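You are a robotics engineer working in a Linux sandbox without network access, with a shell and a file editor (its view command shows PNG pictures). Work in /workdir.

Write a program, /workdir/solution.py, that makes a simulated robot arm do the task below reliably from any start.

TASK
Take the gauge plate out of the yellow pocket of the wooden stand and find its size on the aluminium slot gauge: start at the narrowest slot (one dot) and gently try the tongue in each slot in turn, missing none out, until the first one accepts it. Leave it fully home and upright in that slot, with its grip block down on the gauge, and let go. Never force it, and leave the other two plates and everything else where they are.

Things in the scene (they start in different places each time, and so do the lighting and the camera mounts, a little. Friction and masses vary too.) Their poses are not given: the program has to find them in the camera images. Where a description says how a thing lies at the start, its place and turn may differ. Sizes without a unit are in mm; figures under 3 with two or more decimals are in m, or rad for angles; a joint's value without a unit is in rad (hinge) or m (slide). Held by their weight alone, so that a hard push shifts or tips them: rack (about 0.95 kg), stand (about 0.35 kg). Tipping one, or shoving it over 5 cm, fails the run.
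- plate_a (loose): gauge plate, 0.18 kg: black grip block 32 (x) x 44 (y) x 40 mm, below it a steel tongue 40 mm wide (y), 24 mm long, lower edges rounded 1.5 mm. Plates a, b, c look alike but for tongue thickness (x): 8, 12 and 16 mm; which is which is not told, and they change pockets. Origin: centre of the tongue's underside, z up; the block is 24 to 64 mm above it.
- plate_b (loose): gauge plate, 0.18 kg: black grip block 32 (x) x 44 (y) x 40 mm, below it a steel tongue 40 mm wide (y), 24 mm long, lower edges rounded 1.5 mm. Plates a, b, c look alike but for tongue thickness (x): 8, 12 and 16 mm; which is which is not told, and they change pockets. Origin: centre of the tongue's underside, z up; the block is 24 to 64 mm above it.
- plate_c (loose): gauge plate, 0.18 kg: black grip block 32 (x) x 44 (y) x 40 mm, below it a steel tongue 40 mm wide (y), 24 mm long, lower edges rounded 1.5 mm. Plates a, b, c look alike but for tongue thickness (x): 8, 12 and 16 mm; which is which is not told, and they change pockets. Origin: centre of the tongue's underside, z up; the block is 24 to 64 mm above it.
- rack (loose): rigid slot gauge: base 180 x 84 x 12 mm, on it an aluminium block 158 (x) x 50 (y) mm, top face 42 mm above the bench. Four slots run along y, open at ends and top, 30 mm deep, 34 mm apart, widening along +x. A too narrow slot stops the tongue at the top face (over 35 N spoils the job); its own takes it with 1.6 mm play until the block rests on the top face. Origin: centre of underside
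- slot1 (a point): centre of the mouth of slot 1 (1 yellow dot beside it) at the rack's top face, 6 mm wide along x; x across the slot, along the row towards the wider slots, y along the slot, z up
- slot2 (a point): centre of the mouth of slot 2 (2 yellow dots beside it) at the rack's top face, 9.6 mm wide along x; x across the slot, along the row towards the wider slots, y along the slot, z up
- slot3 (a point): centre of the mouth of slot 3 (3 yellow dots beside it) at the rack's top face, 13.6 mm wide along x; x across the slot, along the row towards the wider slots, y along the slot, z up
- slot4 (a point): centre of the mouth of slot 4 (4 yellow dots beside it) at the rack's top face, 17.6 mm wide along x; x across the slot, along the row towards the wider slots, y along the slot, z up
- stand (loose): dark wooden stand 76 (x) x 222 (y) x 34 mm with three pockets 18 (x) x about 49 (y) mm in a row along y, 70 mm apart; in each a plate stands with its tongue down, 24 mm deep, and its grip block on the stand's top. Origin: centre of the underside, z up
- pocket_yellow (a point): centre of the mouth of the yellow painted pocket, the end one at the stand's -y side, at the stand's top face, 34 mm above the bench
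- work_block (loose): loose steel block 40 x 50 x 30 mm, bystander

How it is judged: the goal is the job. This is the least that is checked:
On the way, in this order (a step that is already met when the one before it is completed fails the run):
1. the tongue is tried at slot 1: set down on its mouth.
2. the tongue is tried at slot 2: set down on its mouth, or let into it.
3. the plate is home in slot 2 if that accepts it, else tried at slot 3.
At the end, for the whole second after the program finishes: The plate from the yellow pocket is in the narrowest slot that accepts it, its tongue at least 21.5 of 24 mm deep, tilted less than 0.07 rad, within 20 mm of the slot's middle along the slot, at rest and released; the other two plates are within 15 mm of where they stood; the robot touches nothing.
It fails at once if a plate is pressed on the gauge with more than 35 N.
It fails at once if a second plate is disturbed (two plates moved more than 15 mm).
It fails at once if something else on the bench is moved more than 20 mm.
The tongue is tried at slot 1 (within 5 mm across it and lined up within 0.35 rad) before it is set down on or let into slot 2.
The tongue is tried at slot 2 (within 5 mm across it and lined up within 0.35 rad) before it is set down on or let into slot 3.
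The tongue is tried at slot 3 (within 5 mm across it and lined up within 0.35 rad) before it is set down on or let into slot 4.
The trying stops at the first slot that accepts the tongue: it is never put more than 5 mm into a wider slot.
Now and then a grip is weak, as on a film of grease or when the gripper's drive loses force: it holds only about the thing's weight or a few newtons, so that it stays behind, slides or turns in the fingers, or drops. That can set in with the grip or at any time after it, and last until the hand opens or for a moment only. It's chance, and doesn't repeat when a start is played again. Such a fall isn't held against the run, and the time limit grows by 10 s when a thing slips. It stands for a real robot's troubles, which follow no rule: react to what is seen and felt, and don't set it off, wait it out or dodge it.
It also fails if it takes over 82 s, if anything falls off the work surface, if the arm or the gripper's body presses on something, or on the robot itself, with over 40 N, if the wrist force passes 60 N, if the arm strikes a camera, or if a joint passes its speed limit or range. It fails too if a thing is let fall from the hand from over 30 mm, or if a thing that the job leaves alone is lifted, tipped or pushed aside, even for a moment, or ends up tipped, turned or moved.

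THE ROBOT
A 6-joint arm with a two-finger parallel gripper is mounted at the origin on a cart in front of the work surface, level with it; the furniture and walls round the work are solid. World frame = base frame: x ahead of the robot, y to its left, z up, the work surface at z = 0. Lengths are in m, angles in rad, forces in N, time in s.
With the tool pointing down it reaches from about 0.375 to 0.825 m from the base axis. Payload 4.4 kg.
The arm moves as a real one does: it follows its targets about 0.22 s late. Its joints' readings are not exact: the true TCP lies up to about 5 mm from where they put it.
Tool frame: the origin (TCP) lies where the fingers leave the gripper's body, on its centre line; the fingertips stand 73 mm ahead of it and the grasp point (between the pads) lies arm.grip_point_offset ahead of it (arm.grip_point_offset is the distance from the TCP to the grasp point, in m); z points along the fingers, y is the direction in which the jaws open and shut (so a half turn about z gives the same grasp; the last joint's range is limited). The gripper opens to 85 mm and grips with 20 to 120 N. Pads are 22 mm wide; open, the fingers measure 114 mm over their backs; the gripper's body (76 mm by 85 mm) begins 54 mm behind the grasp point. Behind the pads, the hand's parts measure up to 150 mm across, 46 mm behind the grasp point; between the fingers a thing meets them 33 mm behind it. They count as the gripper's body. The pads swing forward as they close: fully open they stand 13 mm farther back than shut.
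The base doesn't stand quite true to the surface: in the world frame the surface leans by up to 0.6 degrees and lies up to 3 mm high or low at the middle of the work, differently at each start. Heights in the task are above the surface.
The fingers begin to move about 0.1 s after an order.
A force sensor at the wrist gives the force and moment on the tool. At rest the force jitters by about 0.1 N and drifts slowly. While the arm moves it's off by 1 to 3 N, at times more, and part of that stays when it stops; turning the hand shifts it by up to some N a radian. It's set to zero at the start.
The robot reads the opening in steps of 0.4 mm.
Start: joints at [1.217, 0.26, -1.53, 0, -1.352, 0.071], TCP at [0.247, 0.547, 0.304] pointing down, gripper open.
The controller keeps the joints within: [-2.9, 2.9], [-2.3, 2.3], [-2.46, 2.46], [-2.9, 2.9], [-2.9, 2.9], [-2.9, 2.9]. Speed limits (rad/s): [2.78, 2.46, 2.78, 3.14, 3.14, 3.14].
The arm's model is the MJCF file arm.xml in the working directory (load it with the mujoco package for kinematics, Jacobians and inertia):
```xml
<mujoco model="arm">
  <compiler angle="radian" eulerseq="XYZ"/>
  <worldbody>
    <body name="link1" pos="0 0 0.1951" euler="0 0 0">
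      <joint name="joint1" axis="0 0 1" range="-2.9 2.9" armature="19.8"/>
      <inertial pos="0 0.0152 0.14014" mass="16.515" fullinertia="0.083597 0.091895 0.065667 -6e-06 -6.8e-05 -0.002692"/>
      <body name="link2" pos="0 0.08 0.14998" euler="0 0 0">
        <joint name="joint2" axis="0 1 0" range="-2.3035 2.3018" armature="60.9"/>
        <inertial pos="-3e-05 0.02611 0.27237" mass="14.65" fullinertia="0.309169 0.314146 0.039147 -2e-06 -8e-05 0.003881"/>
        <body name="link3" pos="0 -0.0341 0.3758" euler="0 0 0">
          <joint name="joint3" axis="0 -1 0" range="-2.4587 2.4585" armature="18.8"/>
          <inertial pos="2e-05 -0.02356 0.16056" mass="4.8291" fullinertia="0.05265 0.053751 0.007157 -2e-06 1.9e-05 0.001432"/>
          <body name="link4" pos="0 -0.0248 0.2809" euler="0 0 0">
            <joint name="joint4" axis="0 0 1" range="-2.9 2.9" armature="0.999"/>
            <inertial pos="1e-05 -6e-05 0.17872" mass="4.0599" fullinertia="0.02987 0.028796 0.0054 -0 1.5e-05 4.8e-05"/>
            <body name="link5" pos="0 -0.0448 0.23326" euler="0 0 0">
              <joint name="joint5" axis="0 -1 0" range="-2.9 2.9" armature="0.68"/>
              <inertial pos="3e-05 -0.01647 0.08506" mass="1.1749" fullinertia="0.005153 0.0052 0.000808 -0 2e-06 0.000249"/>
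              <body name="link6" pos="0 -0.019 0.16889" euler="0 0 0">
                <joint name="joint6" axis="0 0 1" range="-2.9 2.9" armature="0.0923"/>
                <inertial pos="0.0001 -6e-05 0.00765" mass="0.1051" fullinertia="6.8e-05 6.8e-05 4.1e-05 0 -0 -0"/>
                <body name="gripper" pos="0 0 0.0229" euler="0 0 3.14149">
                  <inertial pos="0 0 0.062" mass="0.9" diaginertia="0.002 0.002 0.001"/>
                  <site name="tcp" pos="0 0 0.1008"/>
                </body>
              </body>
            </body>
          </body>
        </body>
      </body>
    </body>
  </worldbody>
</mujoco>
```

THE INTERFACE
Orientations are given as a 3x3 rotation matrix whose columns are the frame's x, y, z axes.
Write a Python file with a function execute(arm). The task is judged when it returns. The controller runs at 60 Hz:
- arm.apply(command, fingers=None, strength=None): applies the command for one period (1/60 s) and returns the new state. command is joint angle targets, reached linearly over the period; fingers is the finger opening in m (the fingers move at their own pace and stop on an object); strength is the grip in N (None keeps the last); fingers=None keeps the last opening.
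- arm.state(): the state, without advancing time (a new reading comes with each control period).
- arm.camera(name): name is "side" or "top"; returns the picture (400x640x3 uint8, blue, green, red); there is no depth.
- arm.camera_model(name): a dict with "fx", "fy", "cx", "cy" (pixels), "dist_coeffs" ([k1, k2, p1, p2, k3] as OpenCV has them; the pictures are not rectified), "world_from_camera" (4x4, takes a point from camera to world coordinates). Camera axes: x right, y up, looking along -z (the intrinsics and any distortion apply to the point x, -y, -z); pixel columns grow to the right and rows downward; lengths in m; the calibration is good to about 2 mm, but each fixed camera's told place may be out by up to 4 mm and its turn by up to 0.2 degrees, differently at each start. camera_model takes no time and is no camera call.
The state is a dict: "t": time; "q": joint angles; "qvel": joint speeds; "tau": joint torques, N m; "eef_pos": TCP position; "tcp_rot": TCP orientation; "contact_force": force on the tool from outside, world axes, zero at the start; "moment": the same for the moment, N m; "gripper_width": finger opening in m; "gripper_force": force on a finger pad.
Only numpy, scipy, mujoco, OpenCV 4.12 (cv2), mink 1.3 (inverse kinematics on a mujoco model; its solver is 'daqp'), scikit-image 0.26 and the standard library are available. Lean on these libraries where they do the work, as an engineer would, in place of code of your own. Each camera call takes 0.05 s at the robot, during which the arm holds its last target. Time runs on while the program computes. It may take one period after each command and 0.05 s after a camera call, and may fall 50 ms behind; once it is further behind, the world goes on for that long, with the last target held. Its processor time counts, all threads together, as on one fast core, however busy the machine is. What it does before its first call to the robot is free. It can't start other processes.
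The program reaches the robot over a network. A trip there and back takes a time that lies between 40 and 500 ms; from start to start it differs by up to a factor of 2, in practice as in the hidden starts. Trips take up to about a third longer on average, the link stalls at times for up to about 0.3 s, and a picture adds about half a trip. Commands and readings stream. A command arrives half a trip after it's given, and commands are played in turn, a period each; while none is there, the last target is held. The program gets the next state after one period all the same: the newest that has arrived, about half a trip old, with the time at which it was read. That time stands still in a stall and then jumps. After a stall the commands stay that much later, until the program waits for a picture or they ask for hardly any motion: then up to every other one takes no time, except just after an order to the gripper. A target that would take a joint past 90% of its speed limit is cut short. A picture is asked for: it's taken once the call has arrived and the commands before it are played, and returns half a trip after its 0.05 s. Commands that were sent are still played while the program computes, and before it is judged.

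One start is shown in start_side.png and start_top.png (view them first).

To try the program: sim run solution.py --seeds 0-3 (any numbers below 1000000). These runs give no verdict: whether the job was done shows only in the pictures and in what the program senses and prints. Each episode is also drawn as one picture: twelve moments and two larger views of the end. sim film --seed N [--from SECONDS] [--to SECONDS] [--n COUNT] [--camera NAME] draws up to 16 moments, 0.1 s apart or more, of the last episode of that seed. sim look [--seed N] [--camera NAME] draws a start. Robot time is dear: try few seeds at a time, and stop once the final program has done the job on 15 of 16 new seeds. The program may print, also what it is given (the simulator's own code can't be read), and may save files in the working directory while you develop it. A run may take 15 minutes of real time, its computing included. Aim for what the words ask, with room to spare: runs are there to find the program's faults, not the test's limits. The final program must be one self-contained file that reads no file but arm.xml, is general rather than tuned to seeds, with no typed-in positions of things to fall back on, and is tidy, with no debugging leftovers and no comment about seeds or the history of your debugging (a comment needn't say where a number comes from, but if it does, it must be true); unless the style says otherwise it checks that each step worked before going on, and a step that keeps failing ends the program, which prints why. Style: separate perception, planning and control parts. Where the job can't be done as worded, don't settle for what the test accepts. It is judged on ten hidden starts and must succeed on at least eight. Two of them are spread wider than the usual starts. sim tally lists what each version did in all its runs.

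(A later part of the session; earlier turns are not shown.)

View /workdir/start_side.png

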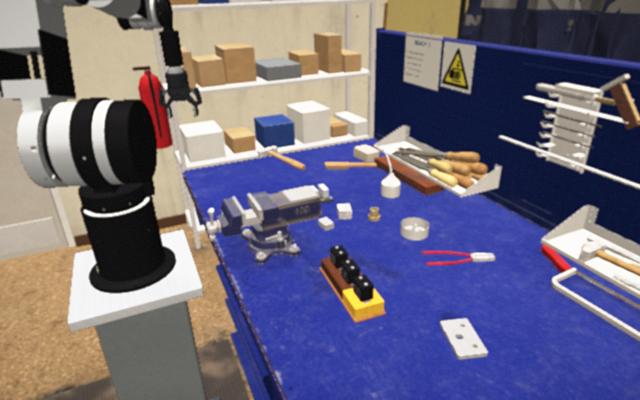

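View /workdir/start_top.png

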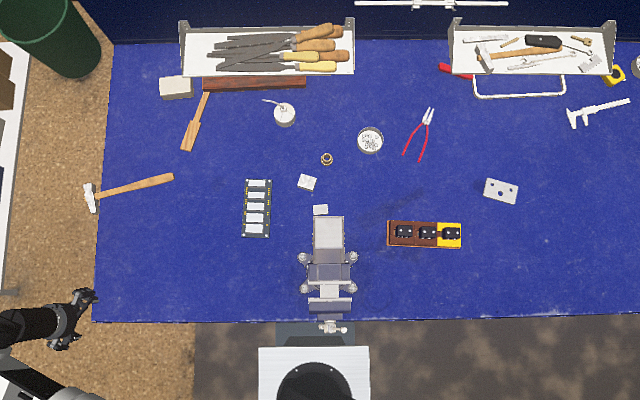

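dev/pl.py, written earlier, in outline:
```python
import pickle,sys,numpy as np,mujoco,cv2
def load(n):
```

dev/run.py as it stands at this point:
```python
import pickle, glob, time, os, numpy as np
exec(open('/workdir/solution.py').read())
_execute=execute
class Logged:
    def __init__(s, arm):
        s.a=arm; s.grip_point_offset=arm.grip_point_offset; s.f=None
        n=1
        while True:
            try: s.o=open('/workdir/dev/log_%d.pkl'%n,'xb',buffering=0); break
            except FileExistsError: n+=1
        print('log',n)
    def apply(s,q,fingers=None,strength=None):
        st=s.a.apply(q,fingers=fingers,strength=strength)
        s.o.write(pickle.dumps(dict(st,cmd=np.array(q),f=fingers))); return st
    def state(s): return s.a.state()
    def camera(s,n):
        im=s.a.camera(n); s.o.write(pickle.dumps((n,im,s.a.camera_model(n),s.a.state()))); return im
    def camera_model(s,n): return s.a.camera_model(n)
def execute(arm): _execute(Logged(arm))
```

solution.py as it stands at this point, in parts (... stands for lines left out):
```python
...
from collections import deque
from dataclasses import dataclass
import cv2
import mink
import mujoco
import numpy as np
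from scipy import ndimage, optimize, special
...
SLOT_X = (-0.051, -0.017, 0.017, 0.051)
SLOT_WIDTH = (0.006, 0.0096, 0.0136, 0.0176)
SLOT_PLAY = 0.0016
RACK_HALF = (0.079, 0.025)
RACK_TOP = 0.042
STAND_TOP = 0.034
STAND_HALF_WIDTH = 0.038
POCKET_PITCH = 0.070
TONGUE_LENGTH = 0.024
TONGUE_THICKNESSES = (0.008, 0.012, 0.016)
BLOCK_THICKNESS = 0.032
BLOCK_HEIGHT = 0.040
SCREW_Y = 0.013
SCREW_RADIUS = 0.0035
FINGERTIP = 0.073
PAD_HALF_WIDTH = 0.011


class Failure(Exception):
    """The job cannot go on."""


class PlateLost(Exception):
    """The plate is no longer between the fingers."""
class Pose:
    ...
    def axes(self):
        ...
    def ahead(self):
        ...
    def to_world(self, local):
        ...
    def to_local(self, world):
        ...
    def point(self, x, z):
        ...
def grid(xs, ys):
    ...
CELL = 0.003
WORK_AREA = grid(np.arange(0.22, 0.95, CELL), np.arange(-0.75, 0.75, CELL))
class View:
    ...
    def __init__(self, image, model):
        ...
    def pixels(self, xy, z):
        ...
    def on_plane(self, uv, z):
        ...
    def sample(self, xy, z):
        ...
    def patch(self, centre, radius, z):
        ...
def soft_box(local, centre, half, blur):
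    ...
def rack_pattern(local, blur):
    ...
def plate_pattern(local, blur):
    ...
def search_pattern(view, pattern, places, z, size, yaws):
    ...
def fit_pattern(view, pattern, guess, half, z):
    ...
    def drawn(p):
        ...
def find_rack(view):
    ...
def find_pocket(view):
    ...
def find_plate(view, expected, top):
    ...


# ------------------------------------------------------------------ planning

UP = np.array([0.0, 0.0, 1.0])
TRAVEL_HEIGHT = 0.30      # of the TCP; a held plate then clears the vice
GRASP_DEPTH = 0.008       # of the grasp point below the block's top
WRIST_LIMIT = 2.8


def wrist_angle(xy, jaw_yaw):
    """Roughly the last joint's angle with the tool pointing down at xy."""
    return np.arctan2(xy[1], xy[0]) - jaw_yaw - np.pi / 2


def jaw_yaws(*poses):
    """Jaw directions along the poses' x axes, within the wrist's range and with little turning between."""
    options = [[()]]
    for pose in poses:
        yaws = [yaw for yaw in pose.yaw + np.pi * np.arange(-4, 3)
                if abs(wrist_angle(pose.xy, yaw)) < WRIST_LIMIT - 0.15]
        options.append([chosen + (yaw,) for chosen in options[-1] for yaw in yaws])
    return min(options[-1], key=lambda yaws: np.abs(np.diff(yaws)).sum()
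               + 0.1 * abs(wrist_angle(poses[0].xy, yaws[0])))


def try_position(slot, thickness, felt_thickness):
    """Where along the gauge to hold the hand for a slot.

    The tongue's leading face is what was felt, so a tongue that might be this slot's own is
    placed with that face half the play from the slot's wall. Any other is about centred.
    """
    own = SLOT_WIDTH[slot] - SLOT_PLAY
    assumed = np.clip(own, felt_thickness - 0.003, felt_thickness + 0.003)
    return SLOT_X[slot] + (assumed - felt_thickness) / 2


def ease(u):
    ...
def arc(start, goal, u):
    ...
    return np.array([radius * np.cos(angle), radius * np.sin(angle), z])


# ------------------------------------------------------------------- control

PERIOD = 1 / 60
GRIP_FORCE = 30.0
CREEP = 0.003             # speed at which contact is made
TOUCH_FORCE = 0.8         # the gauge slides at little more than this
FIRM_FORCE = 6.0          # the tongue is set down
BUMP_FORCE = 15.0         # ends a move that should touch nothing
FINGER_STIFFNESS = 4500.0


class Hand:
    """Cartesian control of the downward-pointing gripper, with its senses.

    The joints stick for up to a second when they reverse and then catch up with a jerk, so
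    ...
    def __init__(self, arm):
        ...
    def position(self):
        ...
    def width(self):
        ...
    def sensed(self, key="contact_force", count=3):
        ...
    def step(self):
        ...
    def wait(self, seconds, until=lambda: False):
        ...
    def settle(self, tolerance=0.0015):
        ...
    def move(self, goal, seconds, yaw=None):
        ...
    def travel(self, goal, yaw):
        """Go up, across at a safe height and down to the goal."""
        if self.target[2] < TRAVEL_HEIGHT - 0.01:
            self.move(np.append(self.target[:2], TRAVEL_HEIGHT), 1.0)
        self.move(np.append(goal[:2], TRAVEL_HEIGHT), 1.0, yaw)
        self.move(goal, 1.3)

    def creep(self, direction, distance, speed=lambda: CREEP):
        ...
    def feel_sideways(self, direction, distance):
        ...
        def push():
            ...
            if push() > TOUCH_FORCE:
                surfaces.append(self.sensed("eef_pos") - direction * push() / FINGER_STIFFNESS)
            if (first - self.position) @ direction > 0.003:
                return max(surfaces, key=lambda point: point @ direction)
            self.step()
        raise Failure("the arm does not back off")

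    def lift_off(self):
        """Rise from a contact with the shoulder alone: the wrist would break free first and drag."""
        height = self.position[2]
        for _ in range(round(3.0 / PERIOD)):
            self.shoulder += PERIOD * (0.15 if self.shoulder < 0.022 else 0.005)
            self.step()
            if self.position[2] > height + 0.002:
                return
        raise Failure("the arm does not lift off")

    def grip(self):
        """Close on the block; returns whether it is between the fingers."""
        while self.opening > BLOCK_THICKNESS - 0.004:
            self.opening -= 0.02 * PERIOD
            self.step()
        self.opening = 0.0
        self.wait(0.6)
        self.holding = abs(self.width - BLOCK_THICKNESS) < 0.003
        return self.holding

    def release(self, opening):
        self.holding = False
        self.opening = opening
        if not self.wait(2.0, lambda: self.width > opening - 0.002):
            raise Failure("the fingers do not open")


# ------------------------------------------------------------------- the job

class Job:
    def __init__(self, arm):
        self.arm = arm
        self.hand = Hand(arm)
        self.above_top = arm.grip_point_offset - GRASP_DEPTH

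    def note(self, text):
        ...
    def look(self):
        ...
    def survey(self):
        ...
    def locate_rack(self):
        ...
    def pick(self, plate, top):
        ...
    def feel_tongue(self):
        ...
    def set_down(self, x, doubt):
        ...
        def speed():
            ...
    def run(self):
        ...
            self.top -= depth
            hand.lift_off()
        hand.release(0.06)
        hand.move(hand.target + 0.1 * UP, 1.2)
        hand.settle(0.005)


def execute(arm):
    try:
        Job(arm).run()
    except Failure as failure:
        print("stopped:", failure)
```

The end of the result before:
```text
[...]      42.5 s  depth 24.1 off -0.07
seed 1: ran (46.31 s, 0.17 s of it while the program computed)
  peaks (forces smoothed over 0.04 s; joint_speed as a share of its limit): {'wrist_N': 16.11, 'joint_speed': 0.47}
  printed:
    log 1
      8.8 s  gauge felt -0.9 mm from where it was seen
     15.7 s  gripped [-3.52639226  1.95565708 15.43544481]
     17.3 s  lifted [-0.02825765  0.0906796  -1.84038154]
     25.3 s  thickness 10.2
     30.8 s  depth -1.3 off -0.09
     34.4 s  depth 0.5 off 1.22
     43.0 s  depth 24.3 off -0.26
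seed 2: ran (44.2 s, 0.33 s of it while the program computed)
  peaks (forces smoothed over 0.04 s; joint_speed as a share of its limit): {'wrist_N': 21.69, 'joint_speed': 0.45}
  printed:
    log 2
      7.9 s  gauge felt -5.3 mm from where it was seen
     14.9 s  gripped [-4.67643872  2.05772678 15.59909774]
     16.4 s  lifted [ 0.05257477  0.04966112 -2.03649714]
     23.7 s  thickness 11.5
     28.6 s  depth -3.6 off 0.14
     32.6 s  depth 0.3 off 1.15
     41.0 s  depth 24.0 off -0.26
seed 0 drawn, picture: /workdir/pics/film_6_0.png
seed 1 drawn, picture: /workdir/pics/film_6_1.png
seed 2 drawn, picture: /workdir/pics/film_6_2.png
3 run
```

```bash
cd /workdir; python dev/pl.py 3 11 44; cp dev/m.png dev/m2.png; python dev/pl.py 1 22 44
```

View /workdir/pics/film_6_0.png

View /workdir/dev/m2.png

View /workdir/dev/m.png

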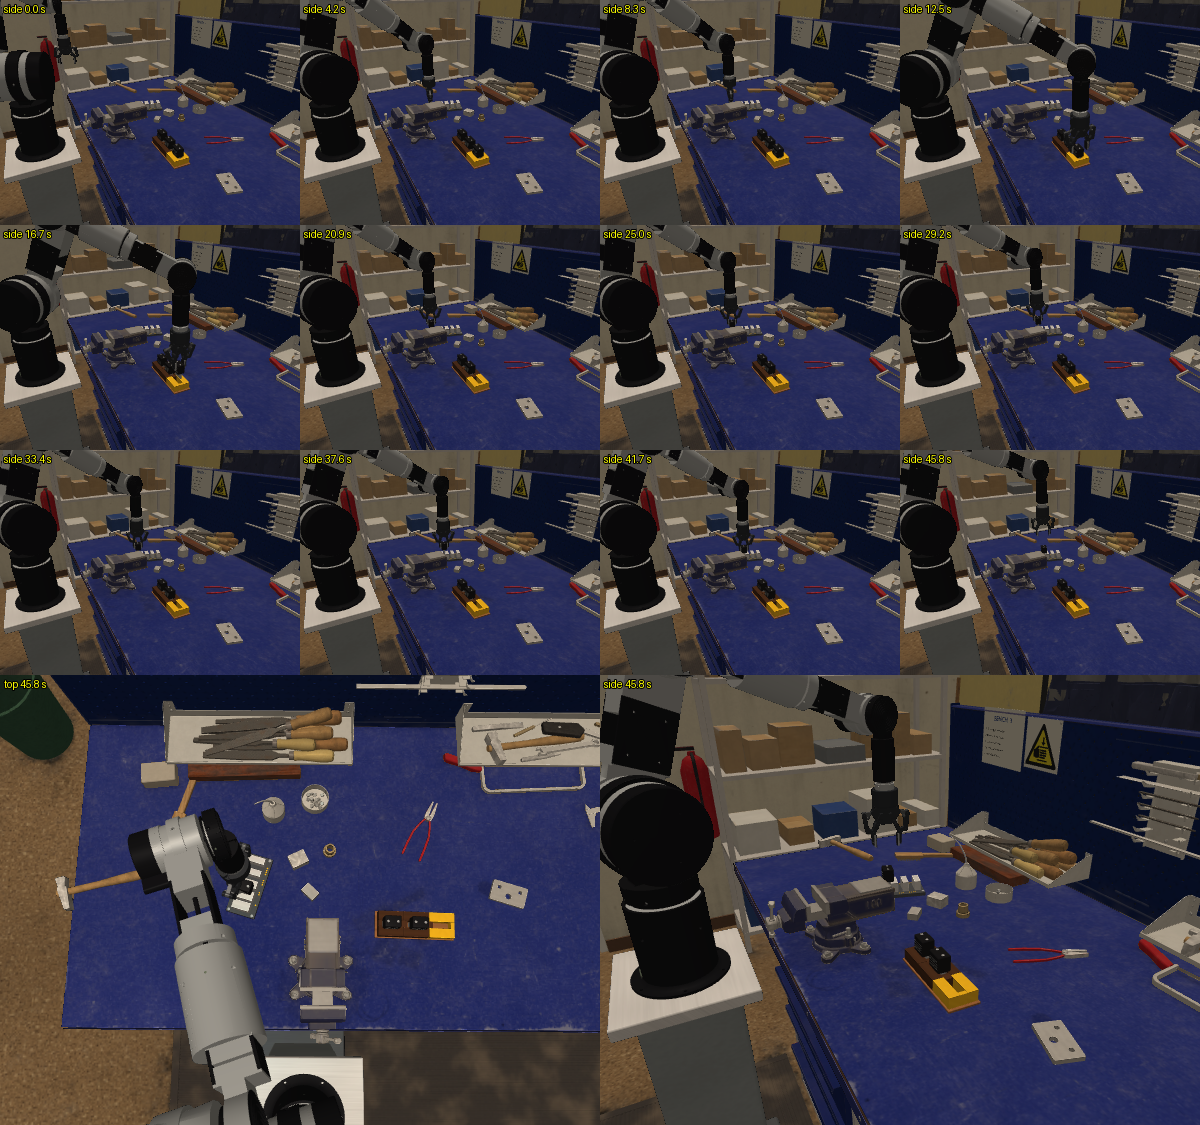

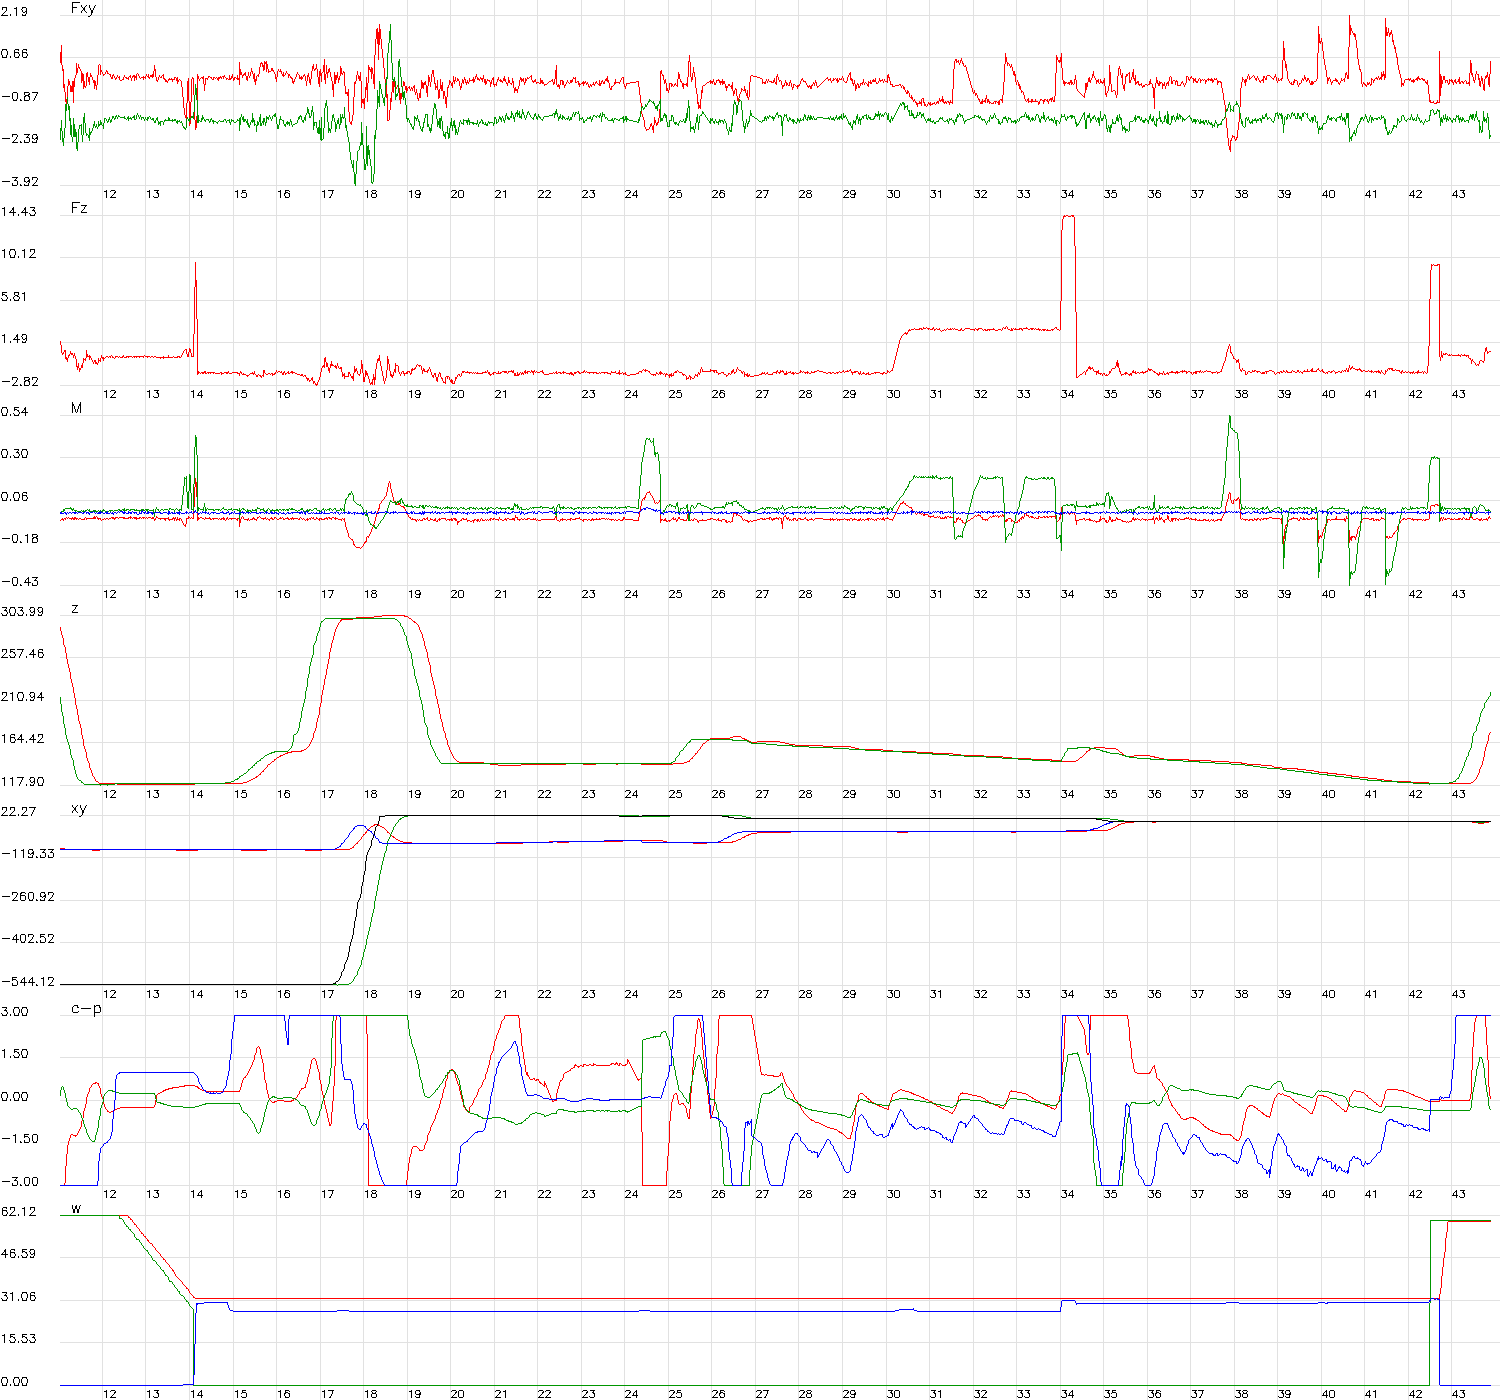

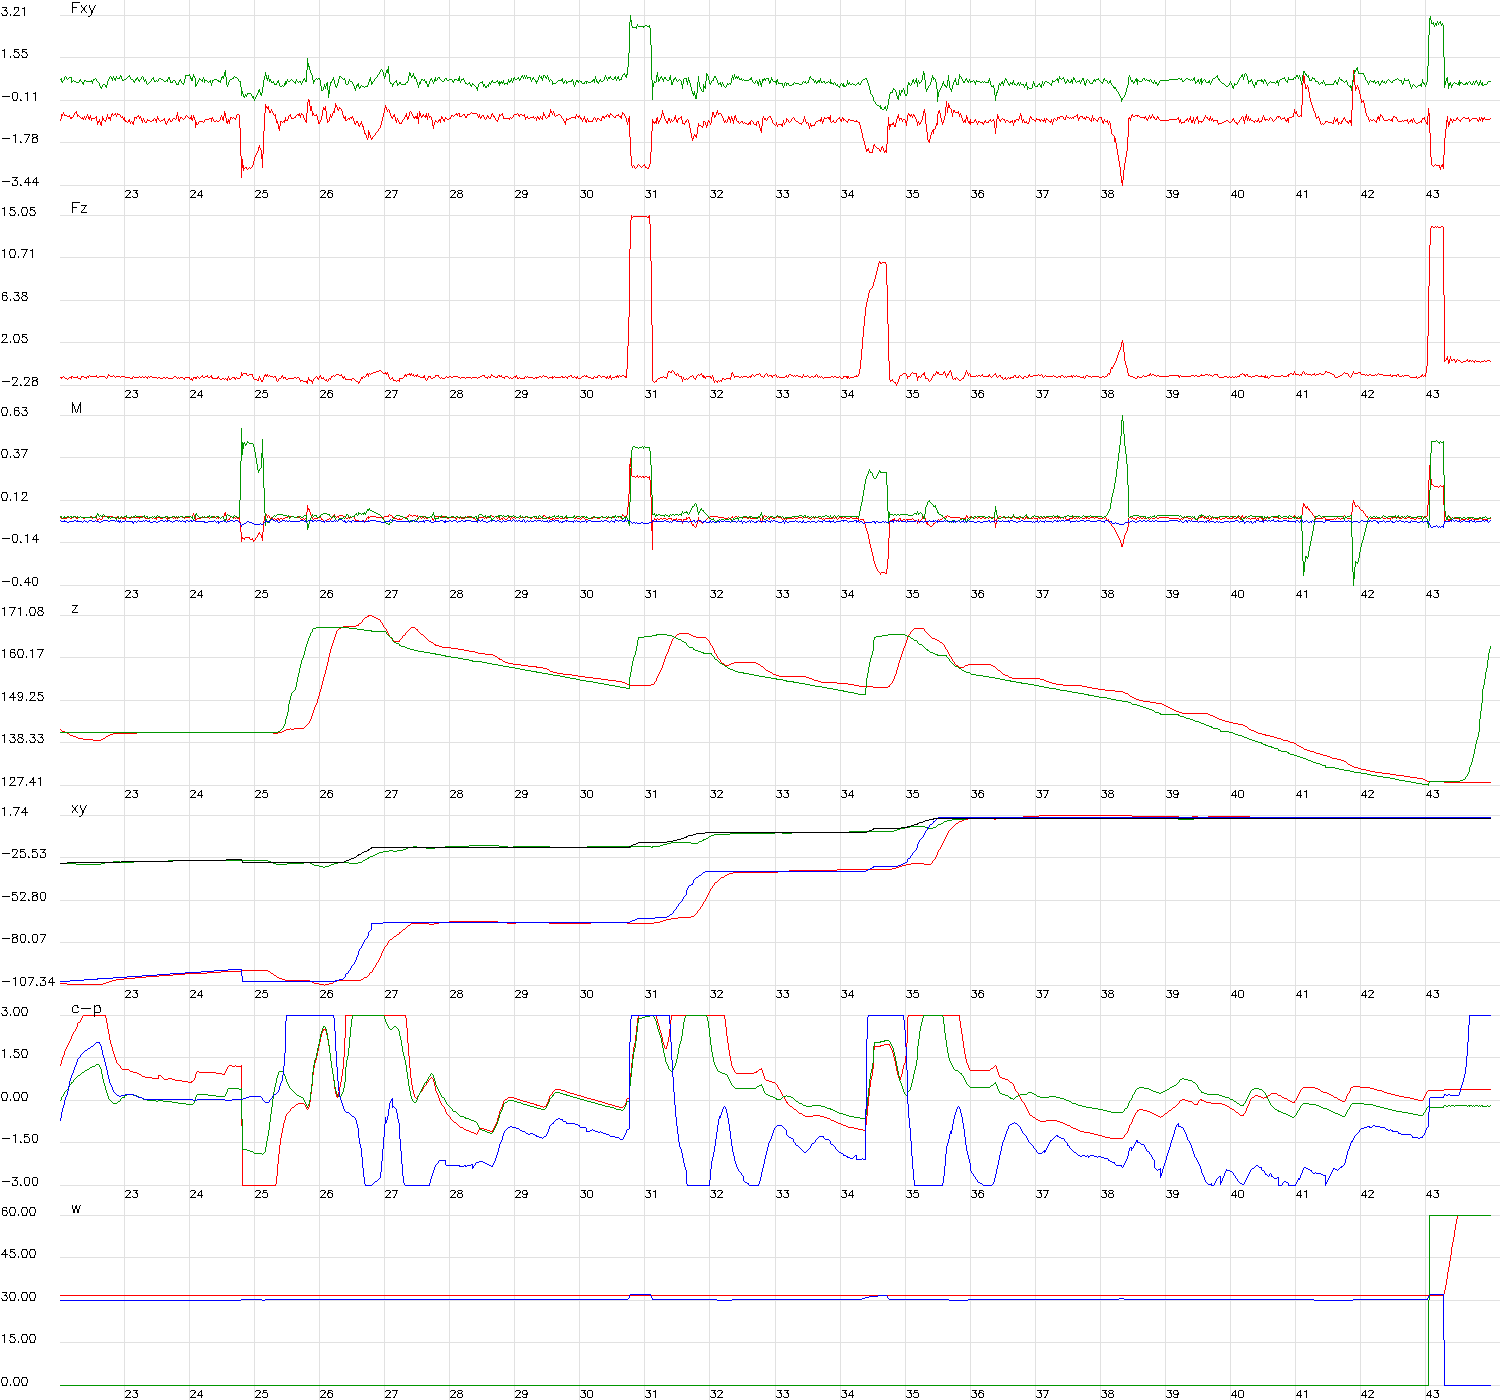

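```bash
cd /workdir; cat > dev/an.py <<'E'
import sys; sys.path.insert(0,'/workdir/dev'); sys.path.insert(0,'/workdir')
from pl import *; import solution as S
np.set_printoptions(suppress=True,linewidth=150)
for n,tt in ((3,(8.0,25.0)),(1,(8.8,25.3)),(2,(7.9,23.7))):
    d,a=load(n); v=S.View(*d['pics'][0][1:3]); r=S.find_rack(v)
    for t1 in tt:
        s=np.where((a['t']>t1-1.1)&(a['t']<t1-.05))[0][::3]; F=a['F']@r.ahead; F0=np.median(F[s[0]-20:s[0]])
        print(n,' '.join('%.2f:%.1f'%(r.to_local(a['p'][i,:2])[0]*1e3,F0-F[i]) for i in s))
    s=np.where((a['w']<.046)&(a['w']>.031)&(a['t']>10)&(a['t']<16))[0]; s=s[:45:3]
    print('  grip',' '.join('%.1f:%.1f/%.2f'%(a['w'][i]*1e3,a['F'][i,0]-a['F'][s[0]-5,0],a['M'][i,1]-a['M'][s[0]-5,1]) for i in s))
E
python dev/an.py
```

```text
3 -97.80:0.2 -97.63:0.1 -97.48:0.0 -97.35:0.1 -97.23:0.2 -97.10:0.1 -96.90:0.1 -96.78:0.1 -96.61:-0.0 -96.45:0.0 -96.28:0.1 -96.17:0.9 -96.12:1.5 -95.97:2.0 -95.87:2.0 -95.65:2.0 -95.58:1.1 -95.58:1.1 -95.63:-0.1 -96.12:-0.5 -97.74:-0.1
3 -89.99:-0.2 -89.84:0.0 -89.72:0.0 -89.64:0.0 -89.64:0.0 -89.64:0.0 -89.64:0.0 -89.64:0.0 -88.82:0.3 -88.73:1.1 -88.69:1.5 -88.67:1.7 -88.65:1.8 -88.58:1.8 -88.50:1.6 -88.36:1.3 -88.37:1.6 -88.37:1.5 -88.65:-0.4 -90.00:-0.2 -91.69:-0.1
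  grip 45.8:-0.0/0.00 45.4:-0.1/0.00 43.9:-0.1/0.00 43.5:-0.0/0.01 42.0:-0.1/0.00 41.3:-0.1/0.00 39.8:-0.0/0.01 39.1:-0.1/-0.00 38.7:-0.1/-0.00 36.8:-0.9/0.12 36.1:-1.4/0.18 35.3:-0.2/0.01 34.2:-1.7/0.20 33.1:-0.1/0.01 32.0:-0.1/0.00
1 -92.90:-0.1 -92.75:-0.1 -92.63:-0.2 -92.50:-0.0 -92.43:-0.2 -92.23:-0.2 -92.13:-0.2 -91.88:-0.0 -91.73:-0.1 -91.58:-0.3 -91.43:-0.1 -91.26:0.3 -91.19:1.7 -91.11:2.3 -91.03:2.1 -90.90:2.3 -90.67:2.0 -90.65:1.4 -90.65:1.3 -90.88:-0.2 -92.12:-0.3
1 -86.85:0.1 -86.72:0.0 -86.56:-0.0 -86.42:0.1 -86.21:0.0 -86.08:0.1 -85.89:-0.1 -85.79:-0.3 -85.94:0.1 -85.78:-0.0 -85.65:-0.0 -85.46:-0.1 -85.36:2.3 -85.24:2.0 -85.18:2.0 -85.00:2.0 -84.92:2.0 -84.73:1.3 -84.72:1.3 -84.81:-0.6 -85.39:-0.4
  grip 45.8:-0.1/-0.01 45.4:-0.0/-0.01 43.9:-0.1/-0.01 43.5:-0.1/-0.01 42.0:-0.0/-0.01 41.3:-0.0/-0.00 40.2:0.1/-0.01 39.1:0.0/-0.01 38.3:0.1/0.00 37.6:-0.0/-0.00 36.1:0.1/-0.01 35.3:0.0/-0.01 33.9:0.6/-0.12 33.1:0.0/-0.02 32.0:-0.4/0.07
2 -97.05:-0.3 -96.91:-0.6 -96.98:-0.2 -97.03:-0.0 -96.81:-0.1 -96.71:0.0 -96.49:0.1 -96.36:-0.2 -96.20:-0.1 -96.04:0.0 -95.86:0.0 -95.70:0.2 -95.55:2.4 -95.46:2.2 -95.38:0.9 -95.34:0.9 -95.24:2.0 -95.12:1.6 -95.12:1.7 -95.13:1.1 -95.48:-0.1 -96.54:-0.0
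2 -92.10:0.1 -91.92:0.1 -91.74:0.2 -91.61:0.1 -91.46:0.0 -91.31:0.0 -91.18:0.2 -91.03:0.3 -90.87:0.2 -90.72:0.1 -90.53:0.2 -90.43:0.1 -90.24:1.3 -90.14:2.0 -90.02:2.3 -89.91:2.3 -89.76:1.8 -89.76:1.6 -89.76:1.8 -89.94:-0.6 -90.60:-0.5
  grip 45.8:-0.1/0.01 45.0:0.3/0.01 43.5:0.1/0.01 42.8:0.1/0.01 41.7:0.2/0.01 40.9:0.0/0.04 40.2:0.1/0.06 38.7:0.2/0.04 37.9:-1.9/0.33 36.5:-1.9/0.33 35.7:-1.1/0.29 35.0:-0.9/0.26 33.9:-1.1/0.27 32.7:-1.0/0.27 31.6:-3.7/0.89
```

```bash
cd /workdir; python - <<'E'
s=open('solution.py').read()
def rep(a,b):
    global s
    assert s.count(a)==1,a
    s=s.replace(a,b)
def between(a,b,new):
    global s
    i=s.index(a); j=s.index(b,i); s=s[:i]+new+s[j:]
rep("TONGUE_THICKNESSES = (0.008, 0.012, 0.016)\n","")
between("def try_position","def ease",'''def own_thickness(slot):
    return SLOT_WIDTH[slot] - SLOT_PLAY


def try_position(slot, felt_thickness):
    """Where along the gauge to hold the hand for a slot.

    The tongue's leading face is what was felt, so a tongue that might be this slot's own is
    placed with that face half the play from the slot's wall. Any other is about centred.
    """
    assumed = np.clip(own_thickness(slot), felt_thickness - 0.002, felt_thickness + 0.002)
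    return SLOT_X[slot] + (assumed - felt_thickness) / 2


def descent_speed(height, doubt):
    """Speed for the tongue at a height above the gauge's top face: slowest where it should land."""
    near_top = -doubt - 0.004 < height < doubt + 0.003
    near_home = height < -TONGUE_LENGTH + 0.003
    return CREEP if near_top or near_home else 2 * CREEP


''')
rep("WRIST_LIMIT = 2.8\n","""WRIST_LIMIT = 2.65
CREEP = 0.003             # speed at which contact is made
HEIGHT_DOUBT = 0.007      # in the gauge's height, until the tongue has touched it
""")
rep("WRIST_LIMIT - 0.15","WRIST_LIMIT")
rep("CREEP = 0.003             # speed at which contact is made\nTOUCH","TOUCH")
rep("FIRM_FORCE = 6.0 ","DRAG_FORCE = 1.5          # more than a tongue rubbing in its slot\nFIRM_FORCE = 6.0 ")
rep("FINGER_STIFFNESS = 4500.0","FINGER_STIFFNESS = 10000.0")
rep("TRAVEL_HEIGHT), 1.0)\n","TRAVEL_HEIGHT), 1.3)\n")
between("    def creep","    def lift_off",'''    def creep(self, goal, speed):
        """Advance in a line at speed(), pausing while the link stalls; yields after every period."""
        while (distance := np.linalg.norm(goal - self.target)) > 1e-6:
            if self.stale < 3:
                self.target = self.target + (goal - self.target) * min(1.0, speed() * PERIOD / distance)
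            self.step()
            yield

    def feel_sideways(self, direction, distance, clear=0.0):
        """Touch a loose thing, not expected within the clear distance, and back off.

        The thing gives way until the arm has stopped. Returns the TCP's places at which it
        just touched the thing where it stood and where it was left, or None without a touch.
        """
        start, free = self.target, self.sensed(count=10)

        def push():
            return (free - self.sensed()) @ direction

        def surface():
            return self.sensed("eef_pos") - direction * push() / FINGER_STIFFNESS

        def speed():
            return 2 * CREEP if (self.target - start) @ direction < clear else CREEP

        for _ in self.creep(start + direction * distance, speed):
            if push() > TOUCH_FORCE:
                break
        else:
            return None
        touches = [surface()]
        self.target = self.target - 0.009 * direction
        for _ in range(round(3.0 / PERIOD)):
            self.step()
            if push() > TOUCH_FORCE:
                touches.append(surface())
            if (touches[0] - self.position) @ direction > 0.003:
                return touches[0], max(touches, key=lambda point: point @ direction)
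        raise Failure("the arm does not back off")

    def feel_down(self, waypoints, speed):
        """Descend through the waypoints until the held plate is stopped.

        Returns the TCP's height where the resistance began, and whether the plate slid in the
        fingers instead of stopping the hand; None if nothing was in the way.
        """
        free = self.sensed(count=10)[2]
        began = self.position[2]
        for waypoint in waypoints:
            for _ in self.creep(waypoint, speed):
                load = self.sensed(count=2)[2] - free
                if load < DRAG_FORCE:
                    began = self.position[2]
                slid = began - self.position[2] > 0.003
                if slid or load > FIRM_FORCE:
                    self.target = np.append(self.target[:2], self.position[2])
                    return (began if slid else self.position[2]), slid
        return None

''')
between("    def grip(self)","    def release",'''    def grip(self):
        """Close on the block, moving over to it if one finger meets it early; returns whether it is held."""
        jaw = Pose(np.zeros(2), self.yaw).ahead
        free = self.sensed(count=10)
        centred = False
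        while self.opening > BLOCK_THICKNESS - 0.004:
            self.opening -= 0.018 * PERIOD
            self.step()
            push = (self.sensed() - free) @ jaw
            gap = (self.width - BLOCK_THICKNESS) / 2
            if not centred and abs(push) > TOUCH_FORCE and gap > 0.002:
                centred = True
                self.opening = self.width + 0.002
                self.move(self.target + np.sign(push) * gap * jaw, 0.2)
                self.wait(0.8)
        self.opening = 0.0
        self.wait(0.6)
        self.holding = abs(self.width - BLOCK_THICKNESS) < 0.003
        return self.holding

''')
between("class Job","def execute",'''ATTEMPTS = 3


class Job:
    """The steps of the task, each checked, and what has been learnt along the way."""

    def __init__(self, arm):
        self.arm = arm
        self.hand = Hand(arm)
        self.lookout = self.hand.position, self.hand.yaw     # leaves the camera a clear view
        self.rack = None          # the gauge, where the arm feels it
        self.pocket = None        # the yellow pocket, where the camera sees it
        self.sight_error = np.zeros(2)
        self.rack_yaw = None      # of the jaws at the gauge
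        self.contact_z = None     # TCP height with the tongue on the gauge's top face
        self.grasp_z = None       # the same for a plate that has not slid in the fingers
        self.doubt = HEIGHT_DOUBT
        self.thickness = None
        self.slot = 0             # the one to be tried next

    def note(self, text):
        print(f"{self.hand.state['t']:5.1f} s  {text}")

    def look(self):
        return View(self.arm.camera("top"), self.arm.camera_model("top"))

    def survey(self):
        """Find the gauge and the stand; returns the pose of the plate in the yellow pocket."""
        for _ in range(ATTEMPTS):
            view = self.look()
            self.rack, self.pocket = find_rack(view), find_pocket(view)
            plate = self.pocket and find_plate(view, self.pocket, STAND_TOP + BLOCK_HEIGHT)
            if self.rack and plate:
                return Pose(plate.xy, (plate.yaw + self.pocket.yaw) / 2)
        raise Failure("cannot see both the gauge and a plate in the yellow pocket")

    def shift_rack(self, distance):
        self.rack = Pose(self.rack.to_world((distance, 0)), self.rack.yaw)

    def locate_rack(self):
        """Correct the gauge's place along its length by touching its narrow end with the pads' edges."""
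        hand, rack = self.hand, self.rack
        hand.opening = 0.012
        touching = -RACK_HALF[0] - PAD_HALF_WIDTH
        start = rack.point(touching - 0.020, RACK_TOP - 0.013 + FINGERTIP)
        hand.travel(start, *jaw_yaws(Pose(start[:2], rack.yaw + np.pi / 2)))
        hand.settle()
        touches = hand.feel_sideways(rack.ahead, 0.038, clear=0.008)
        if touches is None:
            raise Failure("the gauge is not where it was seen")
        first, last = (rack.to_local(touch[:2])[0] - touching for touch in touches)
        self.sight_error = first * rack.axes[:, 0]
        self.shift_rack(last)
        self.note(f"gauge felt {first * 1e3:+.1f} mm from where it was seen, nudged {(last - first) * 1e3:.1f} mm")

    def pick(self, plate, top):
        """Take an upright plate, whose block's top is at that height, and lift it clear."""
        hand = self.hand
        yaw, self.rack_yaw = jaw_yaws(plate, self.rack)
        grasp = np.append(plate.xy + self.sight_error, top - GRASP_DEPTH + self.arm.grip_point_offset)
        hand.opening = 0.064
        hand.travel(grasp - 0.002 * UP, yaw)
        hand.settle()
        hand.move(grasp, 0.2)     # reverses the joints now, so that the lift starts straight
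        empty = hand.sensed(count=10)[2]
        if not hand.grip():
            raise PlateLost
        self.grasp_z = hand.position[2] - (top - BLOCK_HEIGHT - TONGUE_LENGTH) + RACK_TOP
        self.contact_z, self.doubt = self.grasp_z, HEIGHT_DOUBT
        hand.move(hand.target + 0.035 * UP, 1.6)
        hand.settle(0.003)
        weight = empty - hand.sensed(count=10)[2]
        if weight < 0.5 * PLATE_WEIGHT:
            hand.wait(0.5)
            if empty - hand.sensed(count=10)[2] < 0.5 * PLATE_WEIGHT:
                raise PlateLost
        self.note(f"plate lifted, {weight:.1f} N")

    def locate_tongue(self):
        """Touch the gauge's narrow end with the tongue, to learn where the tongue's face is."""
        hand = self.hand
        z = self.contact_z - 0.010
        for attempt in range(ATTEMPTS):
            start = self.rack.point(-RACK_HALF[0] - BLOCK_THICKNESS / 2 - 0.005, z)
            if attempt == 0:
                hand.travel(start, self.rack_yaw)
            else:
                hand.move(np.append(start[:2], hand.target[2]), 0.6)
                hand.move(start, 0.6)
            hand.settle()
            touches = hand.feel_sideways(self.rack.ahead, 0.024, clear=0.010)
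            if touches is None:
                z -= 0.008
                continue
            first, last = (self.rack.to_local(touch[:2])[0] for touch in touches)
            self.shift_rack(last - first)
            self.thickness = 2 * (-RACK_HALF[0] - first)
            self.note(f"tongue feels {self.thickness * 1e3:.1f} mm thick, gauge nudged {(last - first) * 1e3:.1f} mm")
            if self.thickness < SLOT_WIDTH[-1] + 0.003:
                hand.move(np.append(hand.target[:2], z + 0.040), 0.8)
                hand.settle(0.004)
                return
            z += 0.010            # the plate hangs low: it was not the tongue that touched
        raise Failure("cannot touch the gauge's end with the tongue")

    def set_down(self, clearance):
        """Lower the tongue at the present slot; returns how deep it got and whether the plate slid."""
        hand = self.hand
        x = try_position(self.slot, self.thickness)
        gate = self.rack.point(x, self.contact_z + self.doubt + 0.003)
        # Coming in slantwise from farther out turns the elbow the way it must go on turning.
        outwards = np.append(gate[:2] / np.linalg.norm(gate[:2]), 0.0)
        slant = gate + 0.008 * UP + 0.003 * outwards
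        hover = np.append(slant[:2], max(slant[2], self.contact_z + clearance))
        hand.move(hover, 0.8)
        hand.settle(0.003)
        bottom = self.rack.point(x, self.contact_z - TONGUE_LENGTH - self.doubt - 0.004)
        stop = hand.feel_down([slant, gate, bottom],
                              lambda: descent_speed(hand.target[2] - self.contact_z, self.doubt))
        if stop is None:
            raise PlateLost
        self.note(f"DBG off {(self.rack.to_local(hand.position[:2])[0] - x) * 1e3:.2f}")
        return self.contact_z - stop[0], stop[1]

    def regrip(self, depth):
        """Take a new grip on the plate while its tongue stands on the gauge."""
        hand = self.hand
        hand.release(BLOCK_THICKNESS + 0.007)
        if abs(hand.position[2] - self.grasp_z) > 0.006:
            hand.move(np.append(hand.target[:2], self.grasp_z), 0.8)
            hand.settle()
        if not hand.grip():
            raise PlateLost
        self.contact_z = hand.position[2]
        hand.target = np.append(hand.target[:2], self.contact_z)

    def try_slots(self):
        """Try slot after slot; returns with the plate down in the first that accepts it."""
        hand = self.hand
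        clearance, repeats = 0.028, 0
        while True:
            depth, slid = self.set_down(clearance)
            name = f"slot {self.slot + 1}"
            if self.slot > 0 and depth > self.doubt + 0.004:
                self.note(f"{name} accepts the tongue, {depth * 1e3:.1f} mm down")
                return
            slid = slid or depth < -self.doubt - 0.003
            self.contact_z, self.doubt, clearance = self.contact_z - depth, 0.0, 0.0
            doubtful = self.thickness < own_thickness(self.slot) + 0.002
            if slid:
                self.note(f"the plate has slid in the fingers at {name}: gripping it anew")
                self.regrip(depth)
            else:
                self.note(f"{name} stops the tongue {depth*1e3:.1f}")
            hand.lift_off()
            if not slid and (not doubtful or self.slot == 0):
                self.slot, repeats = self.slot + 1, 0
                if self.slot == len(SLOT_X):
                    raise Failure("no slot accepts the tongue")
                continue
            repeats += 1
            if repeats == ATTEMPTS:
                raise Failure(f"no clear result at {name}")
            if not slid:
                self.note("it felt thin enough: locating the tongue again")
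                self.locate_tongue()
                clearance = 0.028

    def withdraw(self):
        """Let go and leave the camera a clear view."""
        hand = self.hand
        hand.release(0.060)
        hand.move(np.append(hand.target[:2], TRAVEL_HEIGHT), 1.3)
        hand.move(self.lookout[0], 1.0, self.lookout[1])
        hand.settle(0.02)

    def find_again(self):
        """Look for the plate after letting go or losing it; returns its pose and top, or None if it is home."""
        for _ in range(ATTEMPTS):
            view = self.look()
            rack = find_rack(view)
            self.note(f"DBG {rack} {self.rack}")
            seen = rack or Pose(self.rack.xy - self.sight_error, self.rack.yaw)
            mouth = Pose(seen.to_world((SLOT_X[self.slot], 0)), seen.yaw)
            plate = find_plate(view, mouth, RACK_TOP + BLOCK_HEIGHT)
            if plate:
                self.note(f"DBG plate {mouth.to_local(plate.xy)*1e3} {plate.yaw-mouth.yaw}")
                return None
            plate = find_plate(view, self.pocket, STAND_TOP + BLOCK_HEIGHT)
            if plate:
                return Pose(plate.xy, (plate.yaw + self.pocket.yaw) / 2), STAND_TOP + BLOCK_HEIGHT
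        raise Failure("the plate is neither in its slot nor in the pocket")

    def run(self):
        place = self.survey(), STAND_TOP + BLOCK_HEIGHT
        self.locate_rack()
        for _ in range(ATTEMPTS):
            try:
                self.pick(*place)
                self.locate_tongue()
                self.try_slots()
            except PlateLost:
                self.note("the plate has slipped out of the fingers")
            self.withdraw()
            place = self.find_again()
            if place is None:
                self.note(f"done: the plate is home in slot {self.slot + 1}")
                return
        raise Failure("the plate keeps slipping out of the fingers")


''')
rep("PAD_HALF_WIDTH = 0.011\n","PAD_HALF_WIDTH = 0.011\nPLATE_WEIGHT = 1.77       # N\n")
open('solution.py','w').write(s)
E
sim run dev/run.py --seeds 3-6
```

```text
seed 3: ran (54.53 s, 0.33 s of it while the program computed)
  peaks (forces smoothed over 0.04 s; joint_speed as a share of its limit): {'wrist_N': 16.87, 'joint_speed': 0.48}
  printed:
    log 6
      8.6 s  gauge felt -1.8 mm from where it was seen, nudged 0.7 mm
     17.8 s  plate lifted, 2.0 N
     26.1 s  tongue feels 13.0 mm thick, gauge nudged 0.6 mm
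     34.5 s  DBG off 0.01
     34.5 s  slot 1 stops the tongue -1.5
     39.1 s  DBG off 0.29
     39.1 s  slot 2 stops the tongue -0.0
     48.6 s  DBG off 0.07
     48.6 s  slot 3 accepts the tongue, 23.7 mm down
     52.7 s  DBG None Pose(xy=array([0.48833473, 0.2105634 ]), yaw=np.float64(0.05358125465839419))
     52.7 s  DBG plate [-0.3398267   1.04846979] 0.004426657655282891
     52.7 s  done: the plate is home in slot 3
seed 4: ran (59.72 s, 0.4 s of it while the program computed)
  peaks (forces smoothed over 0.04 s; joint_speed as a share of its limit): {'wrist_N': 20.55, 'joint_speed': 0.53}
  printed:
    log 4
      9.8 s  gauge felt +0.7 mm from where it was seen, nudged 0.5 mm
     18.7 s  plate lifted, 1.8 N
     26.3 s  tongue feels 16.4 mm thick, gauge nudged 0.6 mm
     34.7 s  DBG off 0.15
     34.7 s  slot 1 stops the tongue -2.0
     39.4 s  DBG off 0.31
     39.4 s  slot 2 stops the tongue 0.3
     43.7 s  DBG off 0.23
     43.7 s  slot 3 stops the tongue 0.4
     53.4 s  DBG off 0.01
     53.4 s  slot 4 accepts the tongue, 24.1 mm down
     57.8 s  DBG None Pose(xy=array([0.51248598, 0.21407249]), yaw=np.float64(6.027728450153041))
     57.8 s  DBG plate [0.32668264 2.21188729] -0.005078107376487395
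     57.8 s  done: the plate is home in slot 4
seed 5: ran (58.81 s, 0.38 s of it while the program computed)
  peaks (forces smoothed over 0.04 s; joint_speed as a share of its limit): {'wrist_N': 11.54, 'joint_speed': 0.53}
  printed:
    log 5
      8.3 s  gauge felt -3.1 mm from where it was seen, nudged 0.4 mm
     19.2 s  plate lifted, 1.7 N
     27.4 s  tongue feels 16.5 mm thick, gauge nudged 0.5 mm
     34.1 s  DBG off 0.16
     34.1 s  slot 1 stops the tongue -6.7
     38.5 s  DBG off 0.20
     38.5 s  slot 2 stops the tongue 0.2
     43.0 s  DBG off 0.34
     43.0 s  slot 3 stops the tongue 0.3
     52.5 s  DBG off 0.28
     52.5 s  slot 4 accepts the tongue, 23.9 mm down
     56.9 s  DBG None Pose(xy=array([0.44057719, 0.36874141]), yaw=np.float64(6.150597143180705))
     56.9 s  DBG plate [0.47989028 0.56157972] -0.0005221118119891344
     56.9 s  done: the plate is home in slot 4
seed 6: ran (57.83 s, 0.37 s of it while the program computed)
  peaks (forces smoothed over 0.04 s; joint_speed as a share of its limit): {'wrist_N': 24.83, 'joint_speed': 0.48}
  printed:
    log 7
      9.6 s  gauge felt -1.7 mm from where it was seen, nudged 0.6 mm
     19.1 s  plate lifted, 1.3 N
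     28.0 s  tongue feels 11.6 mm thick, gauge nudged 0.6 mm
     36.6 s  DBG off 0.17
     36.6 s  slot 1 stops the tongue -1.8
     41.5 s  DBG off 0.34
     41.5 s  slot 2 stops the tongue 0.4
     51.5 s  DBG off -0.22
     51.5 s  slot 3 accepts the tongue, 24.3 mm down
     55.9 s  DBG None Pose(xy=array([0.58758742, 0.30000088]), yaw=np.float64(-0.07038239555456587))
     55.9 s  DBG plate [0.19568908 3.34038438] 0.0220662545810286
     55.9 s  done: the plate is home in slot 3
seed 3 drawn, picture: /workdir/pics/film_10_3.png
seed 4 drawn, picture: /workdir/pics/film_10_4.png
seed 5 drawn, picture: /workdir/pics/film_10_5.png
seed 6 drawn, picture: /workdir/pics/film_10_6.png
4 run
```

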